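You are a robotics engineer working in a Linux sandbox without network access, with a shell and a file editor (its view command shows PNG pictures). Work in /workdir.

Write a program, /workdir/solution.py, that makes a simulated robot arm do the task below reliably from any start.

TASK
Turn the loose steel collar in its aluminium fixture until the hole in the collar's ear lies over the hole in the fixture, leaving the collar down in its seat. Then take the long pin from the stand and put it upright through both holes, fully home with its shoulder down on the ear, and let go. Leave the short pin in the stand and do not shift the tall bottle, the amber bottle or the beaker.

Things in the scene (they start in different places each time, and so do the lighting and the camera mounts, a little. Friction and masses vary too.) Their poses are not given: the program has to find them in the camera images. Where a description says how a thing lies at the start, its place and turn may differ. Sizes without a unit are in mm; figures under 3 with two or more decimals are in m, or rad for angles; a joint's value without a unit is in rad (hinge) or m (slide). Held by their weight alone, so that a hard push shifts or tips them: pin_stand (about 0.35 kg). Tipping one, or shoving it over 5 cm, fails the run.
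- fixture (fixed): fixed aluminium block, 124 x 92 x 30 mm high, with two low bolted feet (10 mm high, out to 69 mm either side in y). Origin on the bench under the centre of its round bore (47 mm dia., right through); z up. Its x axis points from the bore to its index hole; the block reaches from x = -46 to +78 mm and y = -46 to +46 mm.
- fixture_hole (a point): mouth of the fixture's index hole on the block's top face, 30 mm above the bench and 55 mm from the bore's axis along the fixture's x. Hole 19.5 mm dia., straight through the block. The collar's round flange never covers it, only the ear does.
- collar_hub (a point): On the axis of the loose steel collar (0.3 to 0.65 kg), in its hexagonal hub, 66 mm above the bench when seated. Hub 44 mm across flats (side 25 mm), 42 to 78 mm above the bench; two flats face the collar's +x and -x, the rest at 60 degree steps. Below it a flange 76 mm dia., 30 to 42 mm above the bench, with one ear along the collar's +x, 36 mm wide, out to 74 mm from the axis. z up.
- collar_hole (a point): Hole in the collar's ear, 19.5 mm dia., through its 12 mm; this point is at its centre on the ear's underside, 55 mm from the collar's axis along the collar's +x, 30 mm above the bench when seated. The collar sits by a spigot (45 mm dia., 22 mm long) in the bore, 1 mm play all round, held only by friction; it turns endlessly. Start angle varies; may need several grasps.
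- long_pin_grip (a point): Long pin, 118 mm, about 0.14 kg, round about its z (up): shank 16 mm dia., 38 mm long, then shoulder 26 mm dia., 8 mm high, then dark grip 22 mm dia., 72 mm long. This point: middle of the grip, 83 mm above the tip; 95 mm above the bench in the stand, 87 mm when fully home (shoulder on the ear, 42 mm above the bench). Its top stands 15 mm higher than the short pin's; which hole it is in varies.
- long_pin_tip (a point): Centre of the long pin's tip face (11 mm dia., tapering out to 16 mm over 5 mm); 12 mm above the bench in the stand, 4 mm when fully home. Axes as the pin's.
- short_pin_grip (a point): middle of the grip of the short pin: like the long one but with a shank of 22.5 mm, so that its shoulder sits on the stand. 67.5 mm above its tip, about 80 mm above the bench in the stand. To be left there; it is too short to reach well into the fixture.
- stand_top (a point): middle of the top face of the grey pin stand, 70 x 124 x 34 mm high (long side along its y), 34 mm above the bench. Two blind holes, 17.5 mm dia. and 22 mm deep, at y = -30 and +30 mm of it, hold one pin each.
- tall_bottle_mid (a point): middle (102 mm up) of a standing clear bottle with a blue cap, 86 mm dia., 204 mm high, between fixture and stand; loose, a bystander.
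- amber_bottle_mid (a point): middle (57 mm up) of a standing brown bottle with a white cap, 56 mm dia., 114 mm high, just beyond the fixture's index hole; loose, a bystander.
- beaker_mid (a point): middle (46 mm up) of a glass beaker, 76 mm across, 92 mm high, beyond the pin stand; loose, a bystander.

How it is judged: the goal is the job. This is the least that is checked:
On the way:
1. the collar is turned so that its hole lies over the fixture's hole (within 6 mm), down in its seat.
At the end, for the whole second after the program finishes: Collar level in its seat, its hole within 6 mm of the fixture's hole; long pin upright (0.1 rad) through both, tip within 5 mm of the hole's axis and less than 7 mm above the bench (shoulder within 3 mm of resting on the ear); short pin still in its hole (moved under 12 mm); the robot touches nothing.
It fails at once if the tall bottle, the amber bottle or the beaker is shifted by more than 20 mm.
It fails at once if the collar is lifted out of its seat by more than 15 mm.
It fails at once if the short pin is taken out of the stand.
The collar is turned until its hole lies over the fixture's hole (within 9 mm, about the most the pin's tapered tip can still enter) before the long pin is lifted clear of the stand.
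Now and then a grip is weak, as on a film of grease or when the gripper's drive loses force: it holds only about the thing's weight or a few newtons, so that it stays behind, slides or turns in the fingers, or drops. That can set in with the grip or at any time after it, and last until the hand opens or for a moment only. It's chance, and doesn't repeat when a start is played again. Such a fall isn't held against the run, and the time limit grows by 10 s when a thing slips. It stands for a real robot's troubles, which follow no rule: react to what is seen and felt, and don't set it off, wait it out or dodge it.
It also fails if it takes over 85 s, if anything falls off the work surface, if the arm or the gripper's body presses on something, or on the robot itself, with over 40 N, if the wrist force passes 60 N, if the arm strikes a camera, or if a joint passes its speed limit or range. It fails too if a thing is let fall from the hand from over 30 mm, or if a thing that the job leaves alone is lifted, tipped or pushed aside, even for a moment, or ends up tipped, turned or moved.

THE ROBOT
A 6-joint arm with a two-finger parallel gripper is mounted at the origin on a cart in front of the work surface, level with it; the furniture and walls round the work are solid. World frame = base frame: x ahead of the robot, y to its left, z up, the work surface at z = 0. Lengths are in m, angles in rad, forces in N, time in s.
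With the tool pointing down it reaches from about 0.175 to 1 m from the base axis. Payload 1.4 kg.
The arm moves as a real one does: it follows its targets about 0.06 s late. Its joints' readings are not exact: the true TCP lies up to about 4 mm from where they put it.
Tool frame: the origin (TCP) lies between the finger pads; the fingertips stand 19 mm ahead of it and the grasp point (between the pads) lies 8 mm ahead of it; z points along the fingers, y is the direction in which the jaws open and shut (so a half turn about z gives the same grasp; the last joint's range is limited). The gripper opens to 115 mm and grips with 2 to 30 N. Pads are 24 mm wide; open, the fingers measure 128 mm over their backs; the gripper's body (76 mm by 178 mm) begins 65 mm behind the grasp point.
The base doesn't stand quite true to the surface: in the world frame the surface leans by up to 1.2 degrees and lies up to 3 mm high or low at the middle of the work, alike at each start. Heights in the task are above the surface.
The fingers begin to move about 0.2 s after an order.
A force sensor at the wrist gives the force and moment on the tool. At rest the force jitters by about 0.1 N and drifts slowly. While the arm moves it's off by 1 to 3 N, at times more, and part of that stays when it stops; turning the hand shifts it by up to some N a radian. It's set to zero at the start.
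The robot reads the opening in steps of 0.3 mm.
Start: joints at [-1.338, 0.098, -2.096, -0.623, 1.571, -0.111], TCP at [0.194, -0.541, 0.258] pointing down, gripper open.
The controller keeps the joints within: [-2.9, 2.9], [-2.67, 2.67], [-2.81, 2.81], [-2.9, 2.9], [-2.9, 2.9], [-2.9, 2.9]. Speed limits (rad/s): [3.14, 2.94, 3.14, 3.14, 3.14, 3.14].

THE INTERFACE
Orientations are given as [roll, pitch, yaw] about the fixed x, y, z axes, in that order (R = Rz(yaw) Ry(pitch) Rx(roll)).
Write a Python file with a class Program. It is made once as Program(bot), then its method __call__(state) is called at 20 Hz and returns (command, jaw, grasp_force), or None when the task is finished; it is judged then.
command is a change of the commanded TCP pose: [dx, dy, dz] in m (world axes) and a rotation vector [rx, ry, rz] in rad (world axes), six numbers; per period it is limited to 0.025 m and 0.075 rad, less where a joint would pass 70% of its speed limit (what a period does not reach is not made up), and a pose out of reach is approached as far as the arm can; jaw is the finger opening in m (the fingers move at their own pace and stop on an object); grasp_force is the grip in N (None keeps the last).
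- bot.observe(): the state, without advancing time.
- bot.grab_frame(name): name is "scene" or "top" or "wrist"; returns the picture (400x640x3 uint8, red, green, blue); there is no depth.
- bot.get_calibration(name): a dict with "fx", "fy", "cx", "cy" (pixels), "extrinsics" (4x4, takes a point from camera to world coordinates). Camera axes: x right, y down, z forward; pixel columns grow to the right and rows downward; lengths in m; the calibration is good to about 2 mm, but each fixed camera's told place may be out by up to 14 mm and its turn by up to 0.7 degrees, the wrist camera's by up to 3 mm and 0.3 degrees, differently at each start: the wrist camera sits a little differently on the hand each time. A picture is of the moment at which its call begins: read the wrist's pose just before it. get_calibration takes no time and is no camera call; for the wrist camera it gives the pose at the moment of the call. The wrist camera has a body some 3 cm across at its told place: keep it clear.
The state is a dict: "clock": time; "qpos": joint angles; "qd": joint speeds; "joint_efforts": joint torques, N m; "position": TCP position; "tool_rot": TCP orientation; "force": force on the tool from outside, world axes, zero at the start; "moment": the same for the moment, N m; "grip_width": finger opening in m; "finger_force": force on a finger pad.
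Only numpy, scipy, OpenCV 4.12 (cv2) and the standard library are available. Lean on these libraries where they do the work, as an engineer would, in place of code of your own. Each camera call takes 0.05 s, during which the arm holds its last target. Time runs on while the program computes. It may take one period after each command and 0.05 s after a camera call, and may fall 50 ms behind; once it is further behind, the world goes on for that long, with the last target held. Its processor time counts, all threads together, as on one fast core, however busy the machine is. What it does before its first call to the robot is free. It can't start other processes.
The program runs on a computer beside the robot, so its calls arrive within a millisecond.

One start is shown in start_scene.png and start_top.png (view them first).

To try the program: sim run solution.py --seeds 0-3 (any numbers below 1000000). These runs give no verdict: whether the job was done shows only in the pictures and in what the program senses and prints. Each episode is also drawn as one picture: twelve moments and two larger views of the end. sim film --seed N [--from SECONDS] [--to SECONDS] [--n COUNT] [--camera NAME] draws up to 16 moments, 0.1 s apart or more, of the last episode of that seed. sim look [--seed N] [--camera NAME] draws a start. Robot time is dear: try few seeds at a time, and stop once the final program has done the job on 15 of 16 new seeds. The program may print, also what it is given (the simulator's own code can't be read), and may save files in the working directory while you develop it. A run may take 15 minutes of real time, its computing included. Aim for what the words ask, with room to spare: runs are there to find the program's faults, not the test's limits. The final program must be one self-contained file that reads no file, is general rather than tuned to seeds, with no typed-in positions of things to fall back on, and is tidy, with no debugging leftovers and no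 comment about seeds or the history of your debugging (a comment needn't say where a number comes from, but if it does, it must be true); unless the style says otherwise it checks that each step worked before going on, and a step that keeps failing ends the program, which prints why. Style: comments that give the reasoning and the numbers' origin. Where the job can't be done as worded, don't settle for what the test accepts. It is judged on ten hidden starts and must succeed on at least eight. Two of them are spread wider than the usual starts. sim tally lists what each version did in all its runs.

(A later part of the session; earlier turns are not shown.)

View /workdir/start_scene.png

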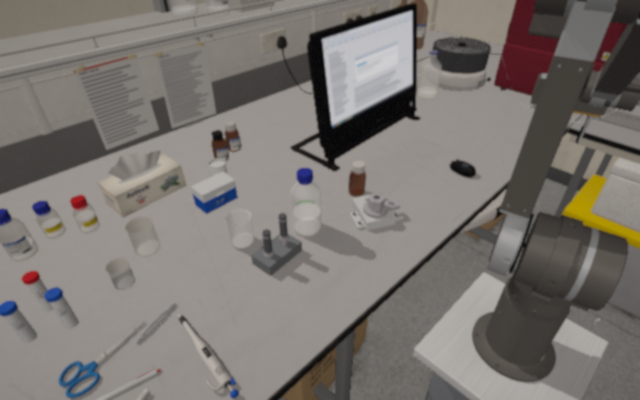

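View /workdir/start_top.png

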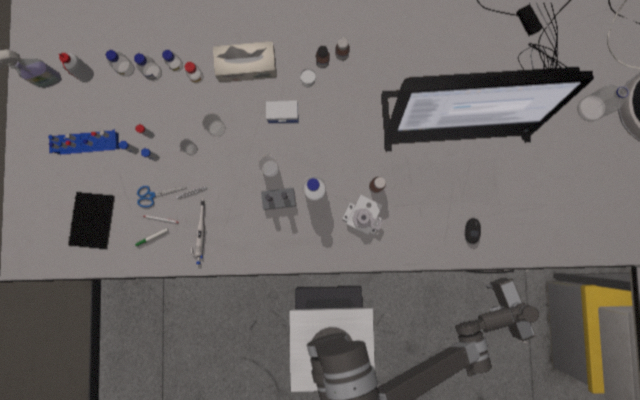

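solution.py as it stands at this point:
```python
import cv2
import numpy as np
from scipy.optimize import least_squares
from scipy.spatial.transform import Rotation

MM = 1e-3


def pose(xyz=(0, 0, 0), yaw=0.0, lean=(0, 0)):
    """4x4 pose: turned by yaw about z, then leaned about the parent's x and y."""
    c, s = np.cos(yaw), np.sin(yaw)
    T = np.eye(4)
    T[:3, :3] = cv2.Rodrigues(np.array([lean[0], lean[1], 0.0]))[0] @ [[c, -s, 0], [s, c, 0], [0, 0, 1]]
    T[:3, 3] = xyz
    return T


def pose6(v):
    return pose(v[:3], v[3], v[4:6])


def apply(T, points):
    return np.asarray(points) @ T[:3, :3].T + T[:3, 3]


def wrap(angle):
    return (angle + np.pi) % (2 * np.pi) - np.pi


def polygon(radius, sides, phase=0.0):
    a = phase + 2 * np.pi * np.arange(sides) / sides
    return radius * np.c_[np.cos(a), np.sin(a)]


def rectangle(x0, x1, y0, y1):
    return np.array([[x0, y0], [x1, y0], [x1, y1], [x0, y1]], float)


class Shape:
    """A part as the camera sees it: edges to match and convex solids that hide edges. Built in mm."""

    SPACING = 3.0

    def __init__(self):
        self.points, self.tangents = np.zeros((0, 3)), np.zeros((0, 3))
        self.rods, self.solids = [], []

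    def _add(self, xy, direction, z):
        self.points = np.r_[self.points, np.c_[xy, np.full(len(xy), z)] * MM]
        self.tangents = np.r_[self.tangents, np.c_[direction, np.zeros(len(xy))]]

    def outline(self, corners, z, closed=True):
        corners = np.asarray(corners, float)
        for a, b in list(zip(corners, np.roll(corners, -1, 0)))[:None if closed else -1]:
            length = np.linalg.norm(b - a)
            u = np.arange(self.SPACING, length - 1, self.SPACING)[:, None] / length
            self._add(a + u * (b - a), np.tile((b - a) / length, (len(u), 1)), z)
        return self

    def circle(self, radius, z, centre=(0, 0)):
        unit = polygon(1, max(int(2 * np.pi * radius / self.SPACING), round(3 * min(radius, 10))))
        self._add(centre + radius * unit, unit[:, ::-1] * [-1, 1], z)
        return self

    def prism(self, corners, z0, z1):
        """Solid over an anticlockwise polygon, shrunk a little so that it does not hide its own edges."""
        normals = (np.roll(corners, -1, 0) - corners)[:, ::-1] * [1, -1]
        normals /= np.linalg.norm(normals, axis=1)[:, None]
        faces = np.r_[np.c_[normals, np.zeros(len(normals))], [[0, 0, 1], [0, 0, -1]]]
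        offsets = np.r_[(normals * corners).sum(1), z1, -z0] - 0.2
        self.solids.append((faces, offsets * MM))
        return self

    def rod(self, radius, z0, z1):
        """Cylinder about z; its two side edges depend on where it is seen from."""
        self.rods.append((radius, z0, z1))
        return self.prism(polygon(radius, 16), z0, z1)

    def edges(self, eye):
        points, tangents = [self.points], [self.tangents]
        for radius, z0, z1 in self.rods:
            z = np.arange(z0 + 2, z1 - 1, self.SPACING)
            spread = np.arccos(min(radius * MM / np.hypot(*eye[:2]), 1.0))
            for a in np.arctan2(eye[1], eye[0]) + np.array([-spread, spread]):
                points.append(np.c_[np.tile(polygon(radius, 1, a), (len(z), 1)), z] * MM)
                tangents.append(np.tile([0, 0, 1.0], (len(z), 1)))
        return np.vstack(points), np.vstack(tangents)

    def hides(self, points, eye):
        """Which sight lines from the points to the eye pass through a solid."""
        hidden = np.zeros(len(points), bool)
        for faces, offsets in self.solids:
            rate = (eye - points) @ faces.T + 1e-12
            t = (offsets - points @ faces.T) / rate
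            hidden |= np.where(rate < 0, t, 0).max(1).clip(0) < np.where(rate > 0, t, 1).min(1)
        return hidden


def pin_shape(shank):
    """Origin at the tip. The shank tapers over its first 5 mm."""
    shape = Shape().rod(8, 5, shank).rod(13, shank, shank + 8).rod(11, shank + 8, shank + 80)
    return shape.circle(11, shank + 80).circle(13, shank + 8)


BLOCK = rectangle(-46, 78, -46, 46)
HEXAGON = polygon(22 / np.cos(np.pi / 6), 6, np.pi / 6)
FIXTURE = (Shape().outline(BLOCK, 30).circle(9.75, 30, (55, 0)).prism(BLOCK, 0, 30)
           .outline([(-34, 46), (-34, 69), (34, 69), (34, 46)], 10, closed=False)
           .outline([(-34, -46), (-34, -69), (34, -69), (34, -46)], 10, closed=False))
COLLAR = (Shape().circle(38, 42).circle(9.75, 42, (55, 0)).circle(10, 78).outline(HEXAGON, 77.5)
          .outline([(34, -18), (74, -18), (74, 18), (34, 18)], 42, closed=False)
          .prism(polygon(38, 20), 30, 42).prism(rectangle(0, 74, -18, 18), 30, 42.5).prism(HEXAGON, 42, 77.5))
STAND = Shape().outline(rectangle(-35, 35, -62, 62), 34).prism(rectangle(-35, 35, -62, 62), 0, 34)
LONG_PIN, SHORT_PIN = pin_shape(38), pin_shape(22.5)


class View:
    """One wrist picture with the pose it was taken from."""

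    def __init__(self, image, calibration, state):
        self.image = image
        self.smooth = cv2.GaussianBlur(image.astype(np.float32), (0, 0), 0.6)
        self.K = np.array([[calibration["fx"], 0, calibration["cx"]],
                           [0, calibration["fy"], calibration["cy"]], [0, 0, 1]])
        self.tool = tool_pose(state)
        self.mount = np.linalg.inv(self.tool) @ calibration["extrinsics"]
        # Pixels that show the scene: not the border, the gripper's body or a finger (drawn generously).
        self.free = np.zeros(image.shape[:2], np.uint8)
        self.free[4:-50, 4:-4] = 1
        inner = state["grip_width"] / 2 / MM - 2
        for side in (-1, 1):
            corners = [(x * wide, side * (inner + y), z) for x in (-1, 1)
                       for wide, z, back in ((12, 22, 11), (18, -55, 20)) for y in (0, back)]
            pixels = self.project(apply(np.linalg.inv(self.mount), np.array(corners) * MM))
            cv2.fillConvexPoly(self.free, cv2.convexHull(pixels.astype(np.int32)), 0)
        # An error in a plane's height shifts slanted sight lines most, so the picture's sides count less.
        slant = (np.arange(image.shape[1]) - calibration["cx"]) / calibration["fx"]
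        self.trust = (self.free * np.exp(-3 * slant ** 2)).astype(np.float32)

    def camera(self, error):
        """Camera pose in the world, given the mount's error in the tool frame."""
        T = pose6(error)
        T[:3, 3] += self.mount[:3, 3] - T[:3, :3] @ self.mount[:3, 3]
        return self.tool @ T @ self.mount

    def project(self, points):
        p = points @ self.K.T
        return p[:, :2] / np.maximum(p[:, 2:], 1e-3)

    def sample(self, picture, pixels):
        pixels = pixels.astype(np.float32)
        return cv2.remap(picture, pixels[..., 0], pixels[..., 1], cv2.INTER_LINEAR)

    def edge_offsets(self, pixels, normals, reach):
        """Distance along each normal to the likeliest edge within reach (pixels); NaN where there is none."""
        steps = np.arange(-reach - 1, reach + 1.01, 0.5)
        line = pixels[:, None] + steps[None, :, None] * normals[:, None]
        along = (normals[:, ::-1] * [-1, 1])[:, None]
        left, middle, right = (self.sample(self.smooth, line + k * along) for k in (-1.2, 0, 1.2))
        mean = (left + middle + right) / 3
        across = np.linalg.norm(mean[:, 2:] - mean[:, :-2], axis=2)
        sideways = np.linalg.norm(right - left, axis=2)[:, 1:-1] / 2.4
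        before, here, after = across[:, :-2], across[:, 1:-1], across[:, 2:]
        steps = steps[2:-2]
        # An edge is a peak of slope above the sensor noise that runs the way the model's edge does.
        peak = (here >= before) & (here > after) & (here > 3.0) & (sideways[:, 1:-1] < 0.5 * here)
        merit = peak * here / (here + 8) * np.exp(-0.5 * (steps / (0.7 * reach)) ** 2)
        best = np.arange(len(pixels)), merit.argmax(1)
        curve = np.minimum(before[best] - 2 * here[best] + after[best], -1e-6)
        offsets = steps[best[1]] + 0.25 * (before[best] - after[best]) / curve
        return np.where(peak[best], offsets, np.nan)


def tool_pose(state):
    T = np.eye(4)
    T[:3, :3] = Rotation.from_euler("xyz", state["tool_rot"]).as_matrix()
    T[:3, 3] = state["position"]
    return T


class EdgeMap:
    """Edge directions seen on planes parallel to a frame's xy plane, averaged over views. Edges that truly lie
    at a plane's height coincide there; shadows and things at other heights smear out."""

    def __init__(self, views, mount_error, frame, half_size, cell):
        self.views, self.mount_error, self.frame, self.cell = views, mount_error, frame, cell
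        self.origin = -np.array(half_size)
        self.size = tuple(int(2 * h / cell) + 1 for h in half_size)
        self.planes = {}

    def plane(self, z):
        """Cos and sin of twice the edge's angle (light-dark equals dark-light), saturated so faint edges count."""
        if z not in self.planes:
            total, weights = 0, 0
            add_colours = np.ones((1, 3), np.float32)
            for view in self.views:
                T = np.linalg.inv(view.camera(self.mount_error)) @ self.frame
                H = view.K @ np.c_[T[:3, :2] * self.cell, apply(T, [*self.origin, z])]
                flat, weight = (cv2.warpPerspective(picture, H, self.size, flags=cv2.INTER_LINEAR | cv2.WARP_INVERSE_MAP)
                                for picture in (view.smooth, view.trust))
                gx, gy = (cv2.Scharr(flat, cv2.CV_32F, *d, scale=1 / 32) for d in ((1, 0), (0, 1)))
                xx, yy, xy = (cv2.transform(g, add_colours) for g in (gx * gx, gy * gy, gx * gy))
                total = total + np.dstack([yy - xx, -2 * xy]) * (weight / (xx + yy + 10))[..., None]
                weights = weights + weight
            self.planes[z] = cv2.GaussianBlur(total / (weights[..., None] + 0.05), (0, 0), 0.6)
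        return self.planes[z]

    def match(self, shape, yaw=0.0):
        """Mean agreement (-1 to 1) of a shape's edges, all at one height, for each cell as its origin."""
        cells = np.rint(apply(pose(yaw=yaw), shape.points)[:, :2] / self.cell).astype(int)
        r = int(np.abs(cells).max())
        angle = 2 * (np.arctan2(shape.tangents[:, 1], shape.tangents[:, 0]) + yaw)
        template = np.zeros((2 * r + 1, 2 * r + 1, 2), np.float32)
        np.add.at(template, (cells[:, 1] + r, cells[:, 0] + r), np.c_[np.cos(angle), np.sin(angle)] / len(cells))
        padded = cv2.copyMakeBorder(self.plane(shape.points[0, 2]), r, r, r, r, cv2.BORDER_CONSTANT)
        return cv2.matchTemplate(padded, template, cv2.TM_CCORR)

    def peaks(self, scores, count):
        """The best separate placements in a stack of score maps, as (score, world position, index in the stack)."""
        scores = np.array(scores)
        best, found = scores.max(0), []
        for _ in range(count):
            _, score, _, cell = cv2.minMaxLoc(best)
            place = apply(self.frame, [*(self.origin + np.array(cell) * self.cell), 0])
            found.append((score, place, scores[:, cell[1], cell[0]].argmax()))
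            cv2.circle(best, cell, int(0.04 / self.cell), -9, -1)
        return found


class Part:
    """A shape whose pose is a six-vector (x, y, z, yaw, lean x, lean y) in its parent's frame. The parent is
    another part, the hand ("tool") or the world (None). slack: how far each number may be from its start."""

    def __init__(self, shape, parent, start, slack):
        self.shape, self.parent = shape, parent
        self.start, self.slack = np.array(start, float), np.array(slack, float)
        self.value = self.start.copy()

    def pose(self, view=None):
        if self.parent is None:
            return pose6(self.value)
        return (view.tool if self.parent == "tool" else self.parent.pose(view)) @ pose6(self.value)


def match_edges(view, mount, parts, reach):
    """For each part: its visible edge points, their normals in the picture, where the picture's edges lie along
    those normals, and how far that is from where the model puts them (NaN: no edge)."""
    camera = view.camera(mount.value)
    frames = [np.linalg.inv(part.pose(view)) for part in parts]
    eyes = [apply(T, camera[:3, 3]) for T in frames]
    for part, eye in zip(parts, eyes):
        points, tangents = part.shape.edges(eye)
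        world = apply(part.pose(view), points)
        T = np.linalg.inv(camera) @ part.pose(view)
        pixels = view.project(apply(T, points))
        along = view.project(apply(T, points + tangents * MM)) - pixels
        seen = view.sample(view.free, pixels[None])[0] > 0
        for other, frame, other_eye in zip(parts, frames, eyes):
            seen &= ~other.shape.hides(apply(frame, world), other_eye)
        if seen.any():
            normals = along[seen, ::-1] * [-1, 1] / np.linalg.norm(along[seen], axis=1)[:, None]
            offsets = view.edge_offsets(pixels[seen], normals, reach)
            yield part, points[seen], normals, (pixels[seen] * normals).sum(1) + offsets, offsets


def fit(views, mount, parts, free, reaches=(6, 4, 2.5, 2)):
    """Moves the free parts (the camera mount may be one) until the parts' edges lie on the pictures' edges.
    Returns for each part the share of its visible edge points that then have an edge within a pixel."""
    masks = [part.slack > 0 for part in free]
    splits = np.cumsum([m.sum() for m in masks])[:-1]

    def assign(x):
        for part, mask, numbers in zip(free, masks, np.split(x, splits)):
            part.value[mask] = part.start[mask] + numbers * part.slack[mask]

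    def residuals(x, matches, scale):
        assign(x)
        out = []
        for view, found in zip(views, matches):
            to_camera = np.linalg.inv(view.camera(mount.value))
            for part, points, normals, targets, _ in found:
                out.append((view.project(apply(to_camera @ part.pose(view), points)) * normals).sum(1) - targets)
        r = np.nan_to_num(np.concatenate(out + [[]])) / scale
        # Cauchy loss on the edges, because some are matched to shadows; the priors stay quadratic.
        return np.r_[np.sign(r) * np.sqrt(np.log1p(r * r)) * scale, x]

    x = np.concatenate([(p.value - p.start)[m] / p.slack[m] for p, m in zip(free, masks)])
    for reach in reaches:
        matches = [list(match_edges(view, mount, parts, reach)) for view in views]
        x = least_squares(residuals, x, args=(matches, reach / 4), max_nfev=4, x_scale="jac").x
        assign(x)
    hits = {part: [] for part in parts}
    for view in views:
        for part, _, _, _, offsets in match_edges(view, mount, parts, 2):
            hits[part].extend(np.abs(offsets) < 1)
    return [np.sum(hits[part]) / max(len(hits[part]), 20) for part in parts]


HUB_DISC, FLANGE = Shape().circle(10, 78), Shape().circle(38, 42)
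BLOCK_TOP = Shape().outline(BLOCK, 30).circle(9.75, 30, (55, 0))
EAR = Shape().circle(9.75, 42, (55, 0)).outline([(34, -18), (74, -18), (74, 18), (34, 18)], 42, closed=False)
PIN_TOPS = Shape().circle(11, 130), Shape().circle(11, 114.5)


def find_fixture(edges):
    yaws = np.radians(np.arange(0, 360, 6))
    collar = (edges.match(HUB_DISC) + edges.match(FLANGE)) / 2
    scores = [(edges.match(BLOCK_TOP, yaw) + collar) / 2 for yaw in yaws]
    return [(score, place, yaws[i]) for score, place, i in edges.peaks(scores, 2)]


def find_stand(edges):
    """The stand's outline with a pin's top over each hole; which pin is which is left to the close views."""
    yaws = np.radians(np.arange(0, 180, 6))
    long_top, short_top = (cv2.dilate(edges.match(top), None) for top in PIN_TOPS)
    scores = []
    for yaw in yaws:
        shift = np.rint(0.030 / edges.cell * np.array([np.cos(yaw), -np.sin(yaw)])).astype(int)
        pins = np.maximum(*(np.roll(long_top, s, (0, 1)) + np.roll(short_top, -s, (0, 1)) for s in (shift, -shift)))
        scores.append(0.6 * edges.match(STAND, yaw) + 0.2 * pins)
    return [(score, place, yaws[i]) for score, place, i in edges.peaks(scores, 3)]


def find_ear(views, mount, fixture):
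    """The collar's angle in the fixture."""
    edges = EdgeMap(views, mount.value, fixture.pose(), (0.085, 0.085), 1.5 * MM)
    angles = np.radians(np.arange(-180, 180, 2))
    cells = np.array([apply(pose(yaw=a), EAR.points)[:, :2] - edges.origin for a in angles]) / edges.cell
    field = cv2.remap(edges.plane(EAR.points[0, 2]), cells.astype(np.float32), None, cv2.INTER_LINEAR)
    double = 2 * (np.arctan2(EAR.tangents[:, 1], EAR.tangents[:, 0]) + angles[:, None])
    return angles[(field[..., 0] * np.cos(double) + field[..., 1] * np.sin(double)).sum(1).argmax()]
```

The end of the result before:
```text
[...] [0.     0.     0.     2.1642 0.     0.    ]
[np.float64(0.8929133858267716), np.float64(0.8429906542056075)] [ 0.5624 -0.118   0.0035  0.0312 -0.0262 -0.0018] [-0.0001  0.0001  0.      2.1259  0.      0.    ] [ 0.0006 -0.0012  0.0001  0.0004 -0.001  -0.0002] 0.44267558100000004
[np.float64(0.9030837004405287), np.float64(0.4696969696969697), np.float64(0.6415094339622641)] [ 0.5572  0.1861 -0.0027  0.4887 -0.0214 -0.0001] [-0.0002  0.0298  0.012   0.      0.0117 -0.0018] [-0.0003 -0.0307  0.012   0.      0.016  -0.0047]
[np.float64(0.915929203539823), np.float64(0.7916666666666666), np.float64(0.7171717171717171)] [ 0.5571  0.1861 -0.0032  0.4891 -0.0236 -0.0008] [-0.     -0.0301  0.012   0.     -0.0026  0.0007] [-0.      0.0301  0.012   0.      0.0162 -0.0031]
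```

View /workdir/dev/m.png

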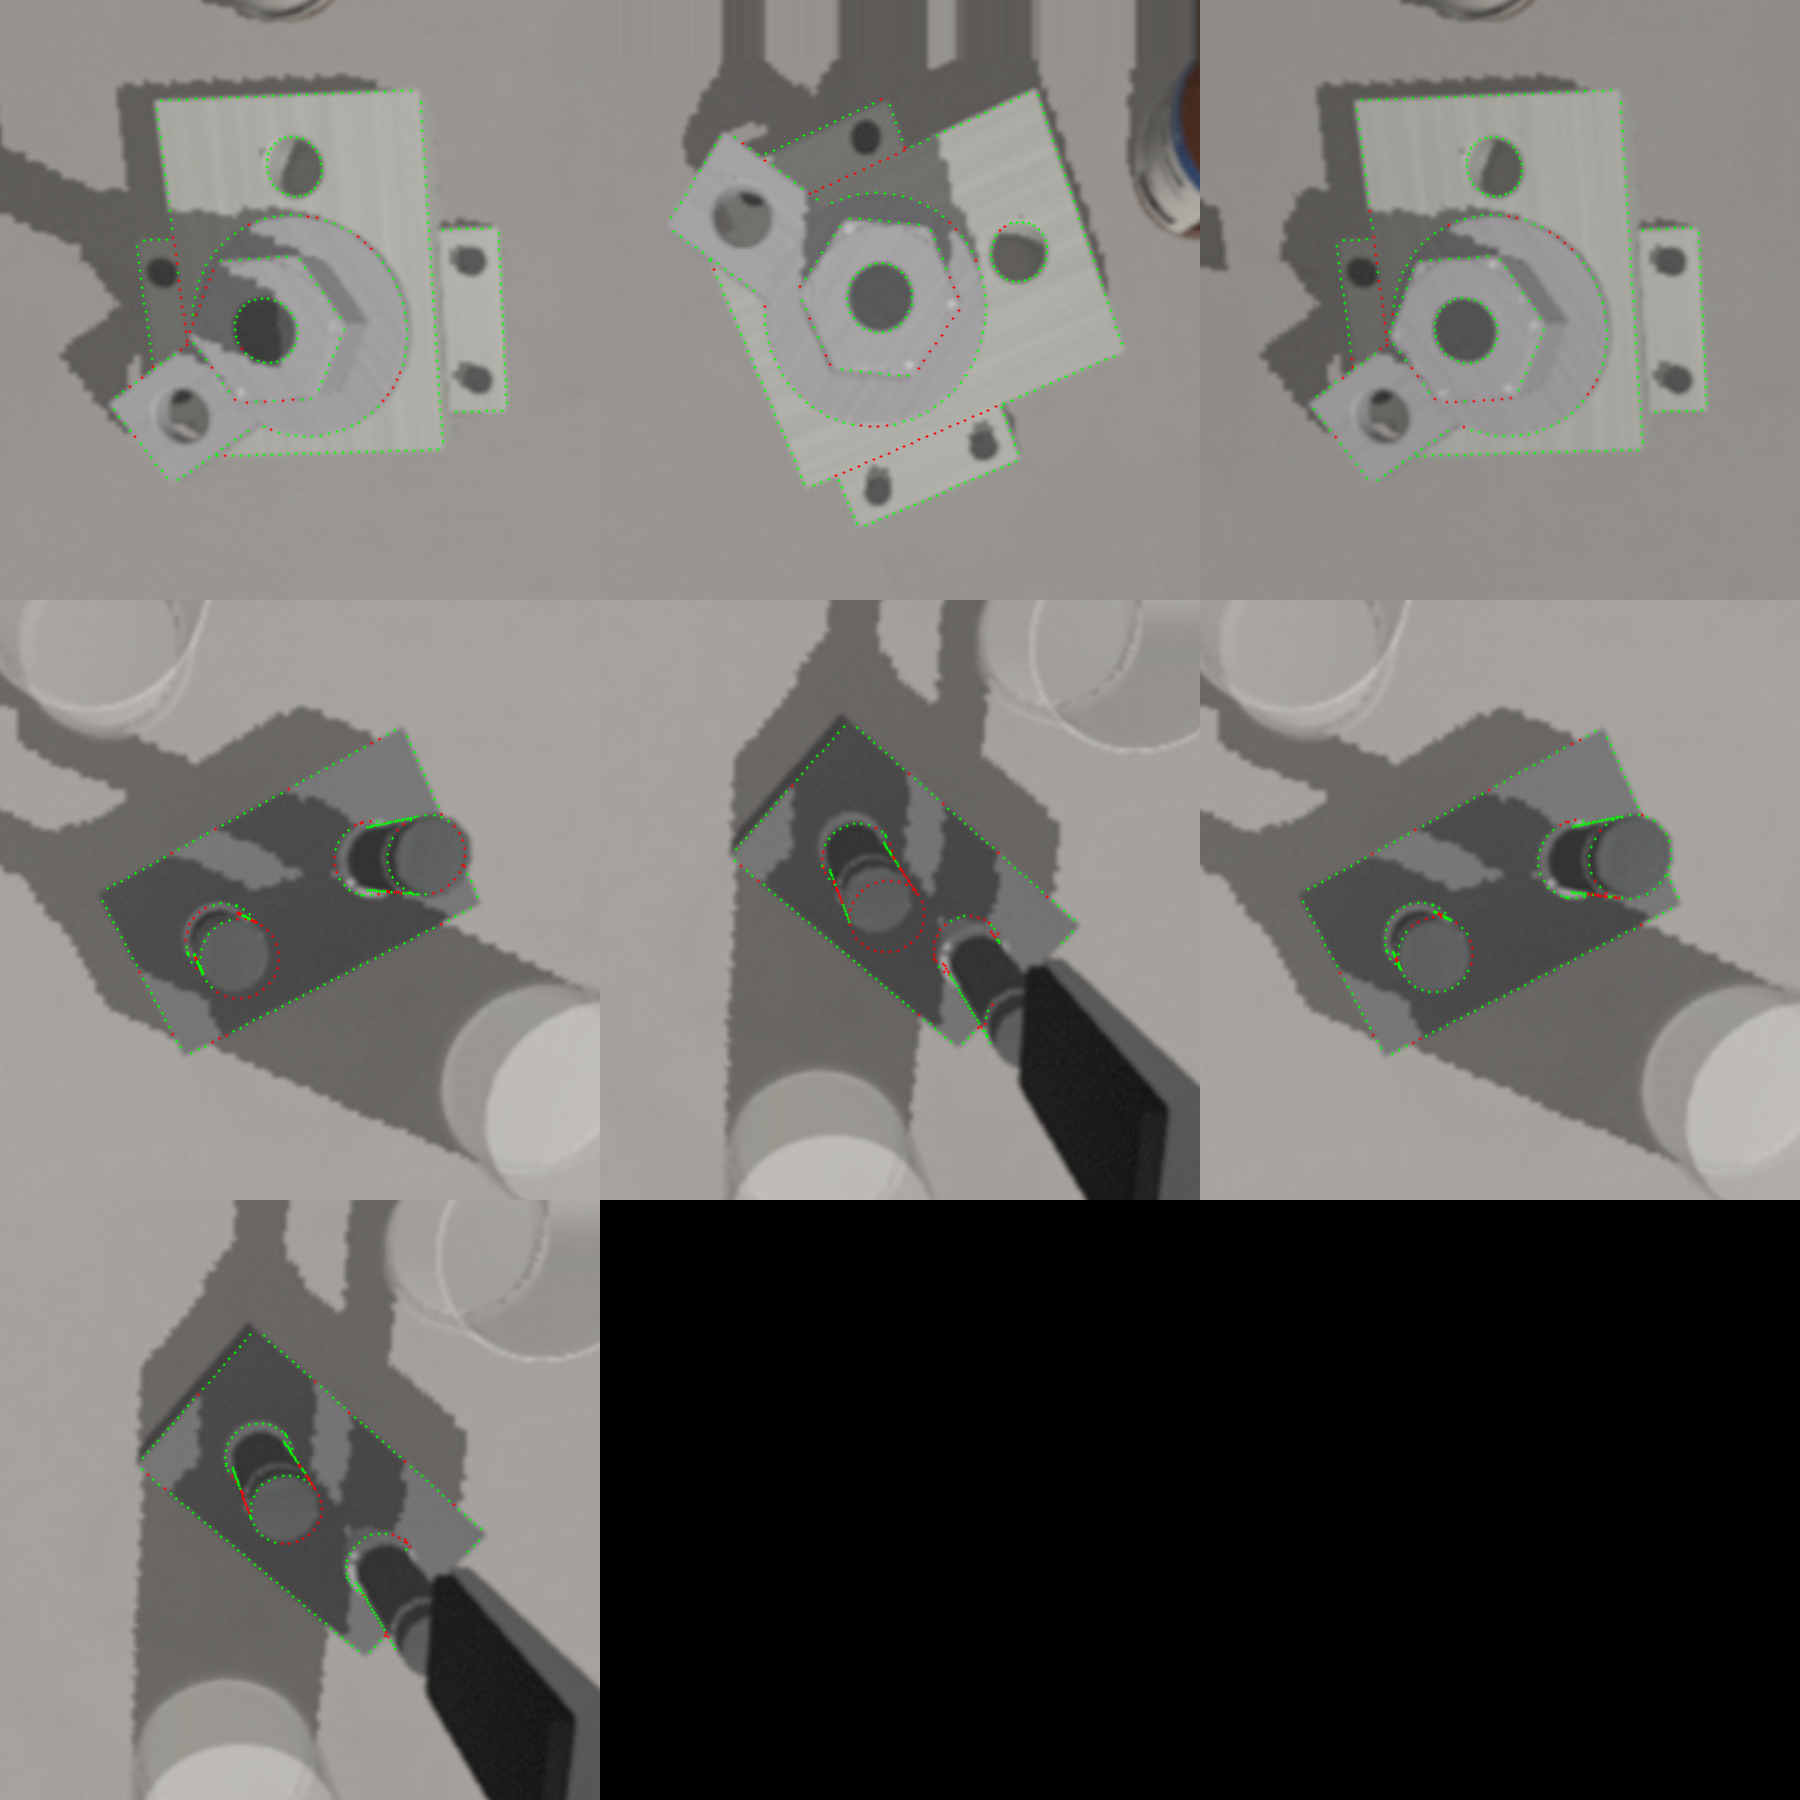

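```bash
cd /workdir; python3 - <<'E'
s=open('solution.py').read()
s=s.replace('''    def circle(self, radius, z, centre=(0, 0)):
        unit = polygon(1, max(int(2 * np.pi * radius / self.SPACING), round(3 * min(radius, 10))))
''','''    def circle(self, radius, z, centre=(0, 0), gap=0.0):
        """gap: half the angle left out about +x."""
        unit = polygon(1, max(int(2 * np.pi * radius / self.SPACING), 30))
        unit = unit[unit[:, 0] <= np.cos(gap)]
''')
s=s.replace("Shape().circle(38, 42).circle(9.75","Shape().circle(38, 42, gap=0.55).circle(9.75").replace("30, 42.5)","30, 42)")
s+='''

def find_bottle(views, near):
    """Where the tall bottle stands, from its blue cap (46 mm across, its middle about 194 mm up); or None."""
    sightings = []
    for view in views:
        red, green, blue = cv2.split(view.smooth)
        mask = ((blue > 1.45 * np.maximum(red, green)) & (blue > 30)).astype(np.uint8)
        camera = view.camera(np.zeros(6))
        _, _, stats, centres = cv2.connectedComponentsWithStats(mask)
        for (x, y, w, h, area), centre in zip(stats[1:], centres[1:]):
            ray = camera[:3, :3] @ np.linalg.solve(view.K, [*centre, 1])
            depth = (0.194 - camera[2, 3]) / ray[2]
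            size = area / (np.pi * (0.023 * view.K[0, 0] / depth) ** 2)
            if 0.7 < size < 2.2 and area > 0.6 * w * h and min(x, y) > 0 and x + w < mask.shape[1]:
                sightings.append((camera[:3, 3] + depth * ray)[:2])
    if not sightings:
        return None
    sightings = np.array(sightings)
    nearest = sightings[np.linalg.norm(sightings - near[:2], axis=1).argmin()]
    return sightings[np.linalg.norm(sightings - nearest, axis=1) < 0.03].mean(0)


# ---------------------------------------------------------------- the hand

DOWN = np.diag([1.0, -1, -1, 1])
PERIOD = 0.05
OPEN = 0.115
GRIP_FORCE = 30.0
GRASP_AHEAD = 0.008


def hand_pose(v):
    """Tool pose from a six-vector; with no lean the tool points straight down."""
    return pose6(v) @ DOWN


def box_points(half_x, half_y, z0, z1, centre=(0, 0)):
    ring = Shape().outline(rectangle(-half_x, half_x, -half_y, half_y), 0).points[::3, :2] / MM
    ring = np.r_[ring, rectangle(-half_x, half_x, -half_y, half_y)] + centre
    return np.vstack([np.c_[ring, np.full(len(ring), z)] for z in np.linspace(z0, z1, 4)]) * MM


BODY_POINTS = np.vstack([box_points(38, 89, -57, -140), box_points(18, 18, -113, -149, (67.5, 12)),
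                         box_points(35, 35, -140, -240)])


def hand_points(jaw):
    half = jaw / 2 / MM
    return np.vstack([BODY_POINTS, box_points(12, half + 8, 19, -10), box_points(16, half + 18, -20, -57)])


def wrist_angle(v):
    """The last joint's angle for a downward hand. The TCP lies 64 mm to the left of the arm's plane."""
    return np.arctan2(v[1], v[0]) - np.arcsin(0.064 / np.hypot(v[0], v[1])) - v[3]


WRIST_RANGE = 2.7


class Failure(Exception):
    """A step that keeps failing; ends the program."""


class Program:
    def __init__(self, bot):
        self.bot = bot
        self.state = bot.observe()
        self.target = self.measured()
        self.jaw = OPEN
        self.mount = Part(None, None, np.zeros(6), [2 * MM] * 3 + [0.004] * 3)
        self.lean = np.zeros(2)
        self.obstacles = []
        self.load = np.zeros((0, 3))
        self.steps = self.job()

    def __call__(self, state):
        self.state = state
        try:
            return next(self.steps, None)
        except Failure as failure:
            print("Giving up:", failure)
            return None

    def say(self, text):
        print(f"{self.state['clock']:5.1f} s  {text}")

    # ------------------------------------------------------------ motion

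    def measured(self):
        R = (tool_pose(self.state) @ DOWN)[:3, :3]
        axis = np.cross([0, 0, 1], R[:, 2])
        lean = axis[:2] / np.sinc(np.arccos(min(R[2, 2], 1)) / np.pi)
        flat = pose(lean=lean)[:3, :3].T @ R
        estimate = self.state["qpos"][0] - self.state["qpos"][5]
        return np.r_[self.state["position"], estimate + wrap(np.arctan2(flat[1, 0], flat[0, 0]) - estimate), lean]

    def command(self, v):
        turn = Rotation.from_matrix(pose6(v)[:3, :3] @ pose6(self.target)[:3, :3].T).as_rotvec()
        change = np.r_[v[:3] - self.target[:3], turn]
        self.target = np.array(v)
        return change, self.jaw, GRIP_FORCE

    def wait(self, seconds):
        for _ in range(round(seconds / PERIOD)):
            yield self.command(self.target)

    def settle(self):
        for _ in range(12):
            yield from self.wait(PERIOD)
            if np.abs(self.state["qd"]).max() < 0.012:
                break

    def path(self, waypoints, speed=0.42, accel=1.2):
        """Targets for each period along straight legs. Each leg starts and ends at rest (cosine profile); the
        next one sets off a little early, which rounds the corner by a few mm."""
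        legs, begin, start = [], 0.0, self.target
        for end in waypoints:
            # A radian counts as 0.3 m, which keeps turns under the 1.5 rad/s that a command may ask.
            length = max(np.linalg.norm((end - start)[:3]), 0.3 * np.linalg.norm((end - start)[3:]))
            duration = max(np.pi / 2 * length / speed, np.pi * np.sqrt(length / 2 / accel), PERIOD)
            if legs:
                begin -= 0.2 * min(duration, legs[-1][1])
            legs.append((begin, duration, end - start))
            begin, start = begin + duration, end
        return [self.target + sum(d * (1 - np.cos(np.pi * np.clip((t - t0) / T, 0, 1))) / 2 for t0, T, d in legs)
                for t in np.arange(1, np.ceil(begin / PERIOD) + 1) * PERIOD]

    def move(self, *waypoints, **pace):
        for v in self.path(waypoints, **pace):
            yield self.command(v)

    def clearance(self, v, jaw=None):
        """Least distance from the hand and its load to the obstacles, upright cylinders (xy, radius, height)."""
        points = apply(hand_pose(v), np.r_[hand_points(self.jaw if jaw is None else jaw), self.load])
        gaps = [np.maximum(np.linalg.norm(points[:, :2] - xy, axis=1) - radius, points[:, 2] - height).min()
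                for xy, radius, height in self.obstacles]
        return min(gaps, default=1.0)

    def travel(self, goal):
        """Up, across and down; across at the lowest level that clears the low things and the tall bottle."""
        hang = max([0.019, *self.load[:, 2]])
        for level in (0.145, 0.185, 0.230):
            a, b = self.target.copy(), goal.copy()
            a[2], b[2] = max(a[2], level + hang), max(b[2], level + hang)
            if min(self.clearance(v) for v in np.linspace(a, b, 25)) > 0.02:
                break
        yield from self.move(a, b, goal)

    def arrive(self, goal):
        """Takes up what is left between the target and the measured pose (sag, friction in the joints)."""
        yield from self.settle()
        for _ in range(8):
            error = goal - self.measured()
            if np.linalg.norm(error[:3]) < 0.3 * MM:
                break
            yield self.command(self.target + np.clip(0.35 * error, -0.005, 0.005))

    def set_jaw(self, width):
        """Orders the fingers and waits until they have stopped (they set off 0.2 s late)."""
        self.jaw = width
        yield from self.wait(0.3)
        for _ in range(20):
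            before = self.state["grip_width"]
            yield from self.wait(0.1)
            if abs(self.state["grip_width"] - before) < 0.4 * MM:
                break

    def look(self):
        yield from self.settle()
        self.state = self.bot.observe()
        calibration = self.bot.get_calibration("wrist")
        return View(self.bot.grab_frame("wrist"), calibration, self.state)

    def over(self, frame, point, yaw):
        """Hand square to the bench with the TCP at a point of a part's frame."""
        return np.r_[apply(frame, point), yaw, self.lean]

    def look_at(self, place, yaw, back, height=0.17):
        """A picture from above a place, the TCP set back from it so that the fingers hide little."""
        v = np.r_[place[:2] - back * np.array([np.cos(yaw), np.sin(yaw)]), height, yaw, self.lean]
        self.jaw = OPEN
        while self.clearance(v) < 0.02:
            v[2] += 0.01
        yield from self.travel(v)
        return (yield from self.look())

    # ------------------------------------------------------------ the job

    def job(self):
        yield from self.survey()
        yield from self.measure_fixture()
        yield from self.align_collar()
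        yield from self.measure_stand()
        yield from self.take_pin()
        yield from self.insert_pin()

    def survey(self):
        views = []
        for y in (-0.24, 0.0, 0.24):
            yield from self.move(np.array([0.52, y, 0.46, 0, 0, 0]))
            views.append((yield from self.look()))
        edges = EdgeMap(views, self.mount.value, pose((0.54, 0, 0)), (0.26, 0.55), 2.5 * MM)
        fixtures = find_fixture(edges)
        stands = [s for s in find_stand(edges) if np.linalg.norm(s[1] - fixtures[0][1]) > 0.11]
        self.rough_fixture, self.rough_stand = fixtures[0], stands[0]
        bottle = find_bottle(views, (fixtures[0][1] + stands[0][1]) / 2)
        self.say(f"survey {fixtures} {stands} {bottle}")
        self.obstacles = [(bottle, 0.043, 0.210)]

    def measure_fixture(self):
        _, place, yaw = self.rough_fixture
        self.fixture = Part(FIXTURE, None, [*place, yaw, 0, 0], [0.02, 0.02, 0.01, 0.2, 0.02, 0.02])
        self.collar = Part(COLLAR, self.fixture, np.zeros(6), [MM, MM, 0, 1, 0, 0])
        views = []
        for turn, back, height in ((0, 0.03, 0.28), (0.9, 0.02, 0.18), (-0.9, 0.02, 0.18)):
            views.append((yield from self.look_at(place, turn, back, height)))
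        parts = [self.fixture, self.collar]
        self.collar.start[3] = self.collar.value[3] = find_ear(views, self.mount, self.fixture)
        fit(views[:1], self.mount, parts, parts, (7, 4))
        self.collar.start[3] = self.collar.value[3] = find_ear(views, self.mount, self.fixture)
        support = fit(views, self.mount, parts, parts + [self.mount])
        self.lean = self.fixture.value[4:].copy()
        self.say(f"fixture {support} {self.fixture.value} {self.collar.value} {self.mount.value}")

    def hole_offset(self):
        """Where the ear's hole lies from the fixture's, in the fixture's frame."""
        return apply(pose6(self.collar.value), [0.055, 0, 0])[:2] - [0.055, 0]

    def align_collar(self):
        for attempt in range(8):
            if abs(self.hole_offset()[1]) < 0.8 * MM and abs(self.hole_offset()[0]) < 0.01:
                return
            yaw, turn = self.plan_turn()
            yield from self.turn_collar(yaw, turn)
            view = yield from self.look_at(self.fixture.value, self.target[3], 0.045)
            self.collar.start[3] = self.collar.value[3] = find_ear([view], self.mount, self.fixture)
            support = fit([view], self.mount, [self.fixture, self.collar], [self.fixture, self.collar])
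            self.say(f"collar {support} {self.fixture.value} {self.collar.value} {self.hole_offset()}")
        raise Failure("the collar's hole would not come over the fixture's")

    def plan_turn(self):
        """The grasp on a pair of flats that turns the collar furthest towards the hole with the hand clear of
        the tall bottle and the wrist within its range."""
        wanted = wrap(-self.collar.value[3])
        yaws = np.radians(np.arange(-240, 241, 2))
        poses = [self.over(self.fixture.pose(), [0, 0, 0.074], yaw) for yaw in yaws]
        gaps = np.array([self.clearance(v, 0.07) if abs(wrist_angle(v)) < WRIST_RANGE else -1 for v in poses])
        flats = wrap(self.fixture.value[3] + self.collar.value[3]) + np.radians(np.arange(-390, 391, 60))
        for margin in (0.015, 0.010, 0.005, 0.0):
            options = []
            for yaw in flats:
                turns = np.linspace(0, wanted, 60)
                along = np.minimum.accumulate(np.interp(yaw + turns, yaws, gaps, -1, -1))
                reached = np.flatnonzero(along > margin)
                if len(reached) and abs(turns[reached[-1]]) >= min(abs(wanted), 0.25):
                    turn, gap = turns[reached[-1]], along[reached[-1]]
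                    options.append((abs(turn) + 5 * min(gap, 0.04) - 0.03 * abs(yaw - self.target[3]), yaw, turn, gap))
            if options:
                self.say(f"plan {wanted} {max(options)}")
                return max(options)[1:3]
        raise Failure("the tall bottle leaves no room to turn the collar")

    def give_way(self, rest, dead_band):
        """A step along the force on the hand, so that the stiff arm does not fight what it holds."""
        force = self.state["force"] - rest
        size = np.linalg.norm(force)
        return force / max(size, 1e-6) * min(max(size - dead_band, 0) * 0.03 * MM, 0.5 * MM)

    def turn_collar(self, yaw, turn):
        grasp = self.over(self.fixture.pose(), [0, 0, 0.074], yaw)
        above = self.over(self.fixture.pose(), [0, 0, 0.105], yaw)
        self.jaw = 0.07
        yield from self.travel(above)
        yield from self.move(grasp, accel=0.6)
        yield from self.arrive(grasp)
        rest = self.state["force"].copy()
        yield from self.set_jaw(0.03)
        self.say(f"grip {self.state['grip_width']} {self.state['force'] - rest}")
        shift = np.zeros(6)
        for v in self.path([self.target + [0, 0, 0, turn, 0, 0]], speed=0.33, accel=0.6):
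            shift[:3] += self.give_way(rest, 4.0)
            yield self.command(v + shift)
        yield from self.settle()
        self.say(f"turned {self.state['grip_width']} {self.state['force'] - rest} {shift} {self.measured() - self.target}")
        yield from self.set_jaw(0.07)
        yield from self.move(self.target + [0, 0, 0.05, 0, 0, 0])

    def measure_stand(self):
        _, place, yaw = self.rough_stand
        yaw = wrap(2 * yaw) / 2
        views = [(yield from self.look_at(place, yaw, 0.07, 0.24)), (yield from self.look_at(place, yaw, 0.0, 0.19))]
        options = []
        for side in (1, -1):
            stand = Part(STAND, None, [*place, yaw, *self.lean], [0.02, 0.02, 0.01, 0.2, 0.004, 0.004])
            slack = [0.5 * MM, 0.5 * MM, 0, 0, 0.01, 0.01]
            pins = [Part(shape, stand, [0, y, 0.012, 0, 0, 0], slack)
                    for shape, y in ((LONG_PIN, side * 0.03), (SHORT_PIN, -side * 0.03))]
            fit(views, self.mount, [stand], [stand], (8, 5, 3))
            support = fit(views, self.mount, [stand, *pins], [stand, *pins], (3, 2))
            options.append((sum(support), stand, *pins))
            self.say(f"stand {support} {stand.value} {pins[0].value} {pins[1].value}")
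        _, self.stand, self.pin, self.short_pin = max(options, key=lambda o: o[0])

    def take_pin(self):
        grip = 0.096
        options = []
        for yaw in np.radians(np.arange(-180, 181, 10)):
            take, put = self.over(self.pin.pose(), [0, 0, grip], yaw), self.over(self.fixture.pose(), [0.055, 0, grip], yaw)
            if max(abs(wrist_angle(take)), abs(wrist_angle(put))) < WRIST_RANGE:
                gap = min(self.clearance(take, 0.045), self.clearance(put, 0.045), 0.04)
                options.append((gap - 0.005 * abs(yaw - self.target[3]), yaw))
        yaw = max(options)[1]
        self.jaw = 0.045
        grasp = self.over(self.pin.pose(), [0, 0, grip], yaw)
        yield from self.travel(self.over(self.pin.pose(), [0, 0, 0.15], yaw))
        yield from self.move(grasp, accel=0.6)
        yield from self.arrive(grasp)
        rest = self.state["force"].copy()
        yield from self.look()
        yield from self.set_jaw(0.01)
        self.say(f"grip {self.state['grip_width']} {self.state['force'] - rest}")
        yield from self.look()
        self.held = Part(LONG_PIN, "tool", [0, 0, grip, 0, np.pi, 0], [2 * MM, MM, 0.005, 0, 0.01, 0.03])
        yield from self.move(self.over(self.pin.pose(), [0, 0, grip + 0.035], yaw), accel=0.4)
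        yield from self.look()
        self.say(f"lifted {self.state['grip_width']} {self.state['force'] - rest}")
        self.load = box_points(13, 13, 0, grip / MM)

    def insert_pin(self):
        grip, yaw = 0.096, self.target[3]
        hole = np.array([0.055, 0, 0]) + np.r_[self.hole_offset() / 2, 0]
        above = self.over(self.fixture.pose(), hole + [0, 0, grip + 0.052], yaw)
        yield from self.travel(above)
        yield from self.arrive(above)
        view = yield from self.look()
        rest = self.state["force"].copy()
        down = -self.fixture.pose()[:3, 2]
        for _ in range(100):
            force = self.state["force"] - rest
            if force[2] > 8:
                break
            step = self.give_way(rest, 2.0)
            step[2] = 0
            yield self.command(self.target + np.r_[step + down * 1.0 * MM, 0, 0, 0])
        self.say(f"down {apply(np.linalg.inv(self.fixture.pose()), self.state['position'])} {force}")
        yield from self.look()
        yield from self.set_jaw(0.045)
        self.load = np.zeros((0, 3))
        yield from self.move(self.target + [0, 0, 0.06, 0, 0, 0])
        yield from self.look_at(apply(self.fixture.pose(), hole), yaw, 0.0, 0.19)
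'''
open('solution.py','w').write(s)
E
cat > dev/hook.py <<'E'

import pickle as _pk, time as _t, traceback as _tb
np.set_printoptions(precision=4,suppress=True,linewidth=220,legacy='1.25')
_P=Program
class _Bot:
    def __init__(s,b): s.b=b; s.shots=[]; s.observe=b.observe; s.get_calibration=b.get_calibration
    def grab_frame(s,n):
        st=s.b.observe(); c=s.b.get_calibration(n); im=s.b.grab_frame(n); s.shots.append((n,st,c,im)); return im
class Program(_P):
    def __init__(s,bot):
        s._log=[]; super().__init__(_Bot(bot)); s._name=f"data/r_{int(abs(bot.get_calibration('top')['extrinsics'][0,3])*1e6)%10000}_{_t.time():.0f}.pk"
    def __call__(s,st):
        try: r=super().__call__(st)
        except Exception: print(_tb.format_exc()); r=None
        s._log.append((st,s.target.copy(),s.jaw))
        if r is None:
            parts={k:v.value for k,v in s.__dict__.items() if isinstance(v,Part)}
            _pk.dump((s.bot.shots,s._log,parts),open(s._name,'wb')); print(s._name)
        return r
E
cat > dev/run.sh <<'E'
cd /workdir; cat solution.py $2 dev/hook.py > dev/trial.py; sim run dev/trial.py --seeds $1
E
bash dev/run.sh 2
```

```text
seed 2: ran (37.53 s, 1.13 s of it while the program computed)
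  peaks (forces smoothed over 0.04 s; joint_speed as a share of its limit): {'wrist_N': 11.36, 'joint_speed': 0.6}
  printed:
      4.5 s  survey [(0.5965934991836548, array([0.475, 0.23 , 0.   ]), 5.759586531581287), (0.2926565408706665, array([ 0.5425, -0.065 ,  0.    ]), 1.1519173063162575)] [(0.6724866628646851, array([ 0.5575, -0.0525,  0.    ]), 2.722713633111154), (0.3179696798324585, array([ 0.3375, -0.4025,  0.    ]), 3.036872898470133)] [0.4792 0.0747]
     10.2 s  fixture [0.8687315634218289, 0.8197767145135566] [ 0.4755  0.2322 -0.0036  5.7984 -0.0272 -0.0038] [0.0002 0.0001 0.     2.7938 0.     0.    ] [ 0.0032 -0.0015 -0.0002  0.0006  0.0012 -0.0037]
     10.2 s  plan -2.7938280733724645 (2.8521345644018914, 0.7382819914302328, -2.7938280733724645, 0.02149099015446676)
     14.6 s  grip 0.043722 [ 0.3095 -0.369   0.4873]
     18.6 s  turned 0.043722 [-1.7222  0.5623  3.2326] [-0.0002 -0.0001  0.0004  0.      0.      0.    ] [-0.0002  0.0002  0.0006  0.0005 -0.0001  0.0007]
     20.9 s  collar [0.6746411483253588, 0.9138755980861244] [ 0.4751  0.2327 -0.0047  5.7975 -0.0196  0.0014] [-0.0005  0.0006  0.     -0.0035  0.      0.    ] [-0.0005  0.0005]
     24.7 s  stand [0.9424778761061947, 0.7437185929648241, 0.8041237113402062] [ 0.5574 -0.05    0.0006 -0.394  -0.0242 -0.0027] [-0.0002  0.0302  0.012   0.      0.0045  0.0049] [-0.0002 -0.0301  0.012   0.      0.0048 -0.0002]
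     24.7 s  stand [0.9203539823008849, 0.6030927835051546, 0.6180904522613065] [ 0.5575 -0.05    0.001  -0.3942 -0.0244 -0.0036] [-0.0002 -0.0301  0.012   0.      0.0054 -0.0006] [-0.0002  0.0304  0.012   0.      0.004   0.0007]
     27.9 s  grip 0.021514 [-0.452   0.0385  0.4804]
     28.8 s  lifted 0.021514 [ 0.0229  0.1696 -1.5721]
     34.3 s  down [ 0.0545 -0.0001  0.0987] [-1.1876 -0.2305  9.0126]
    data/r_885_1799213462.pk
seed 2 drawn, picture: /workdir/pics/film_3_2.png
1 run
```

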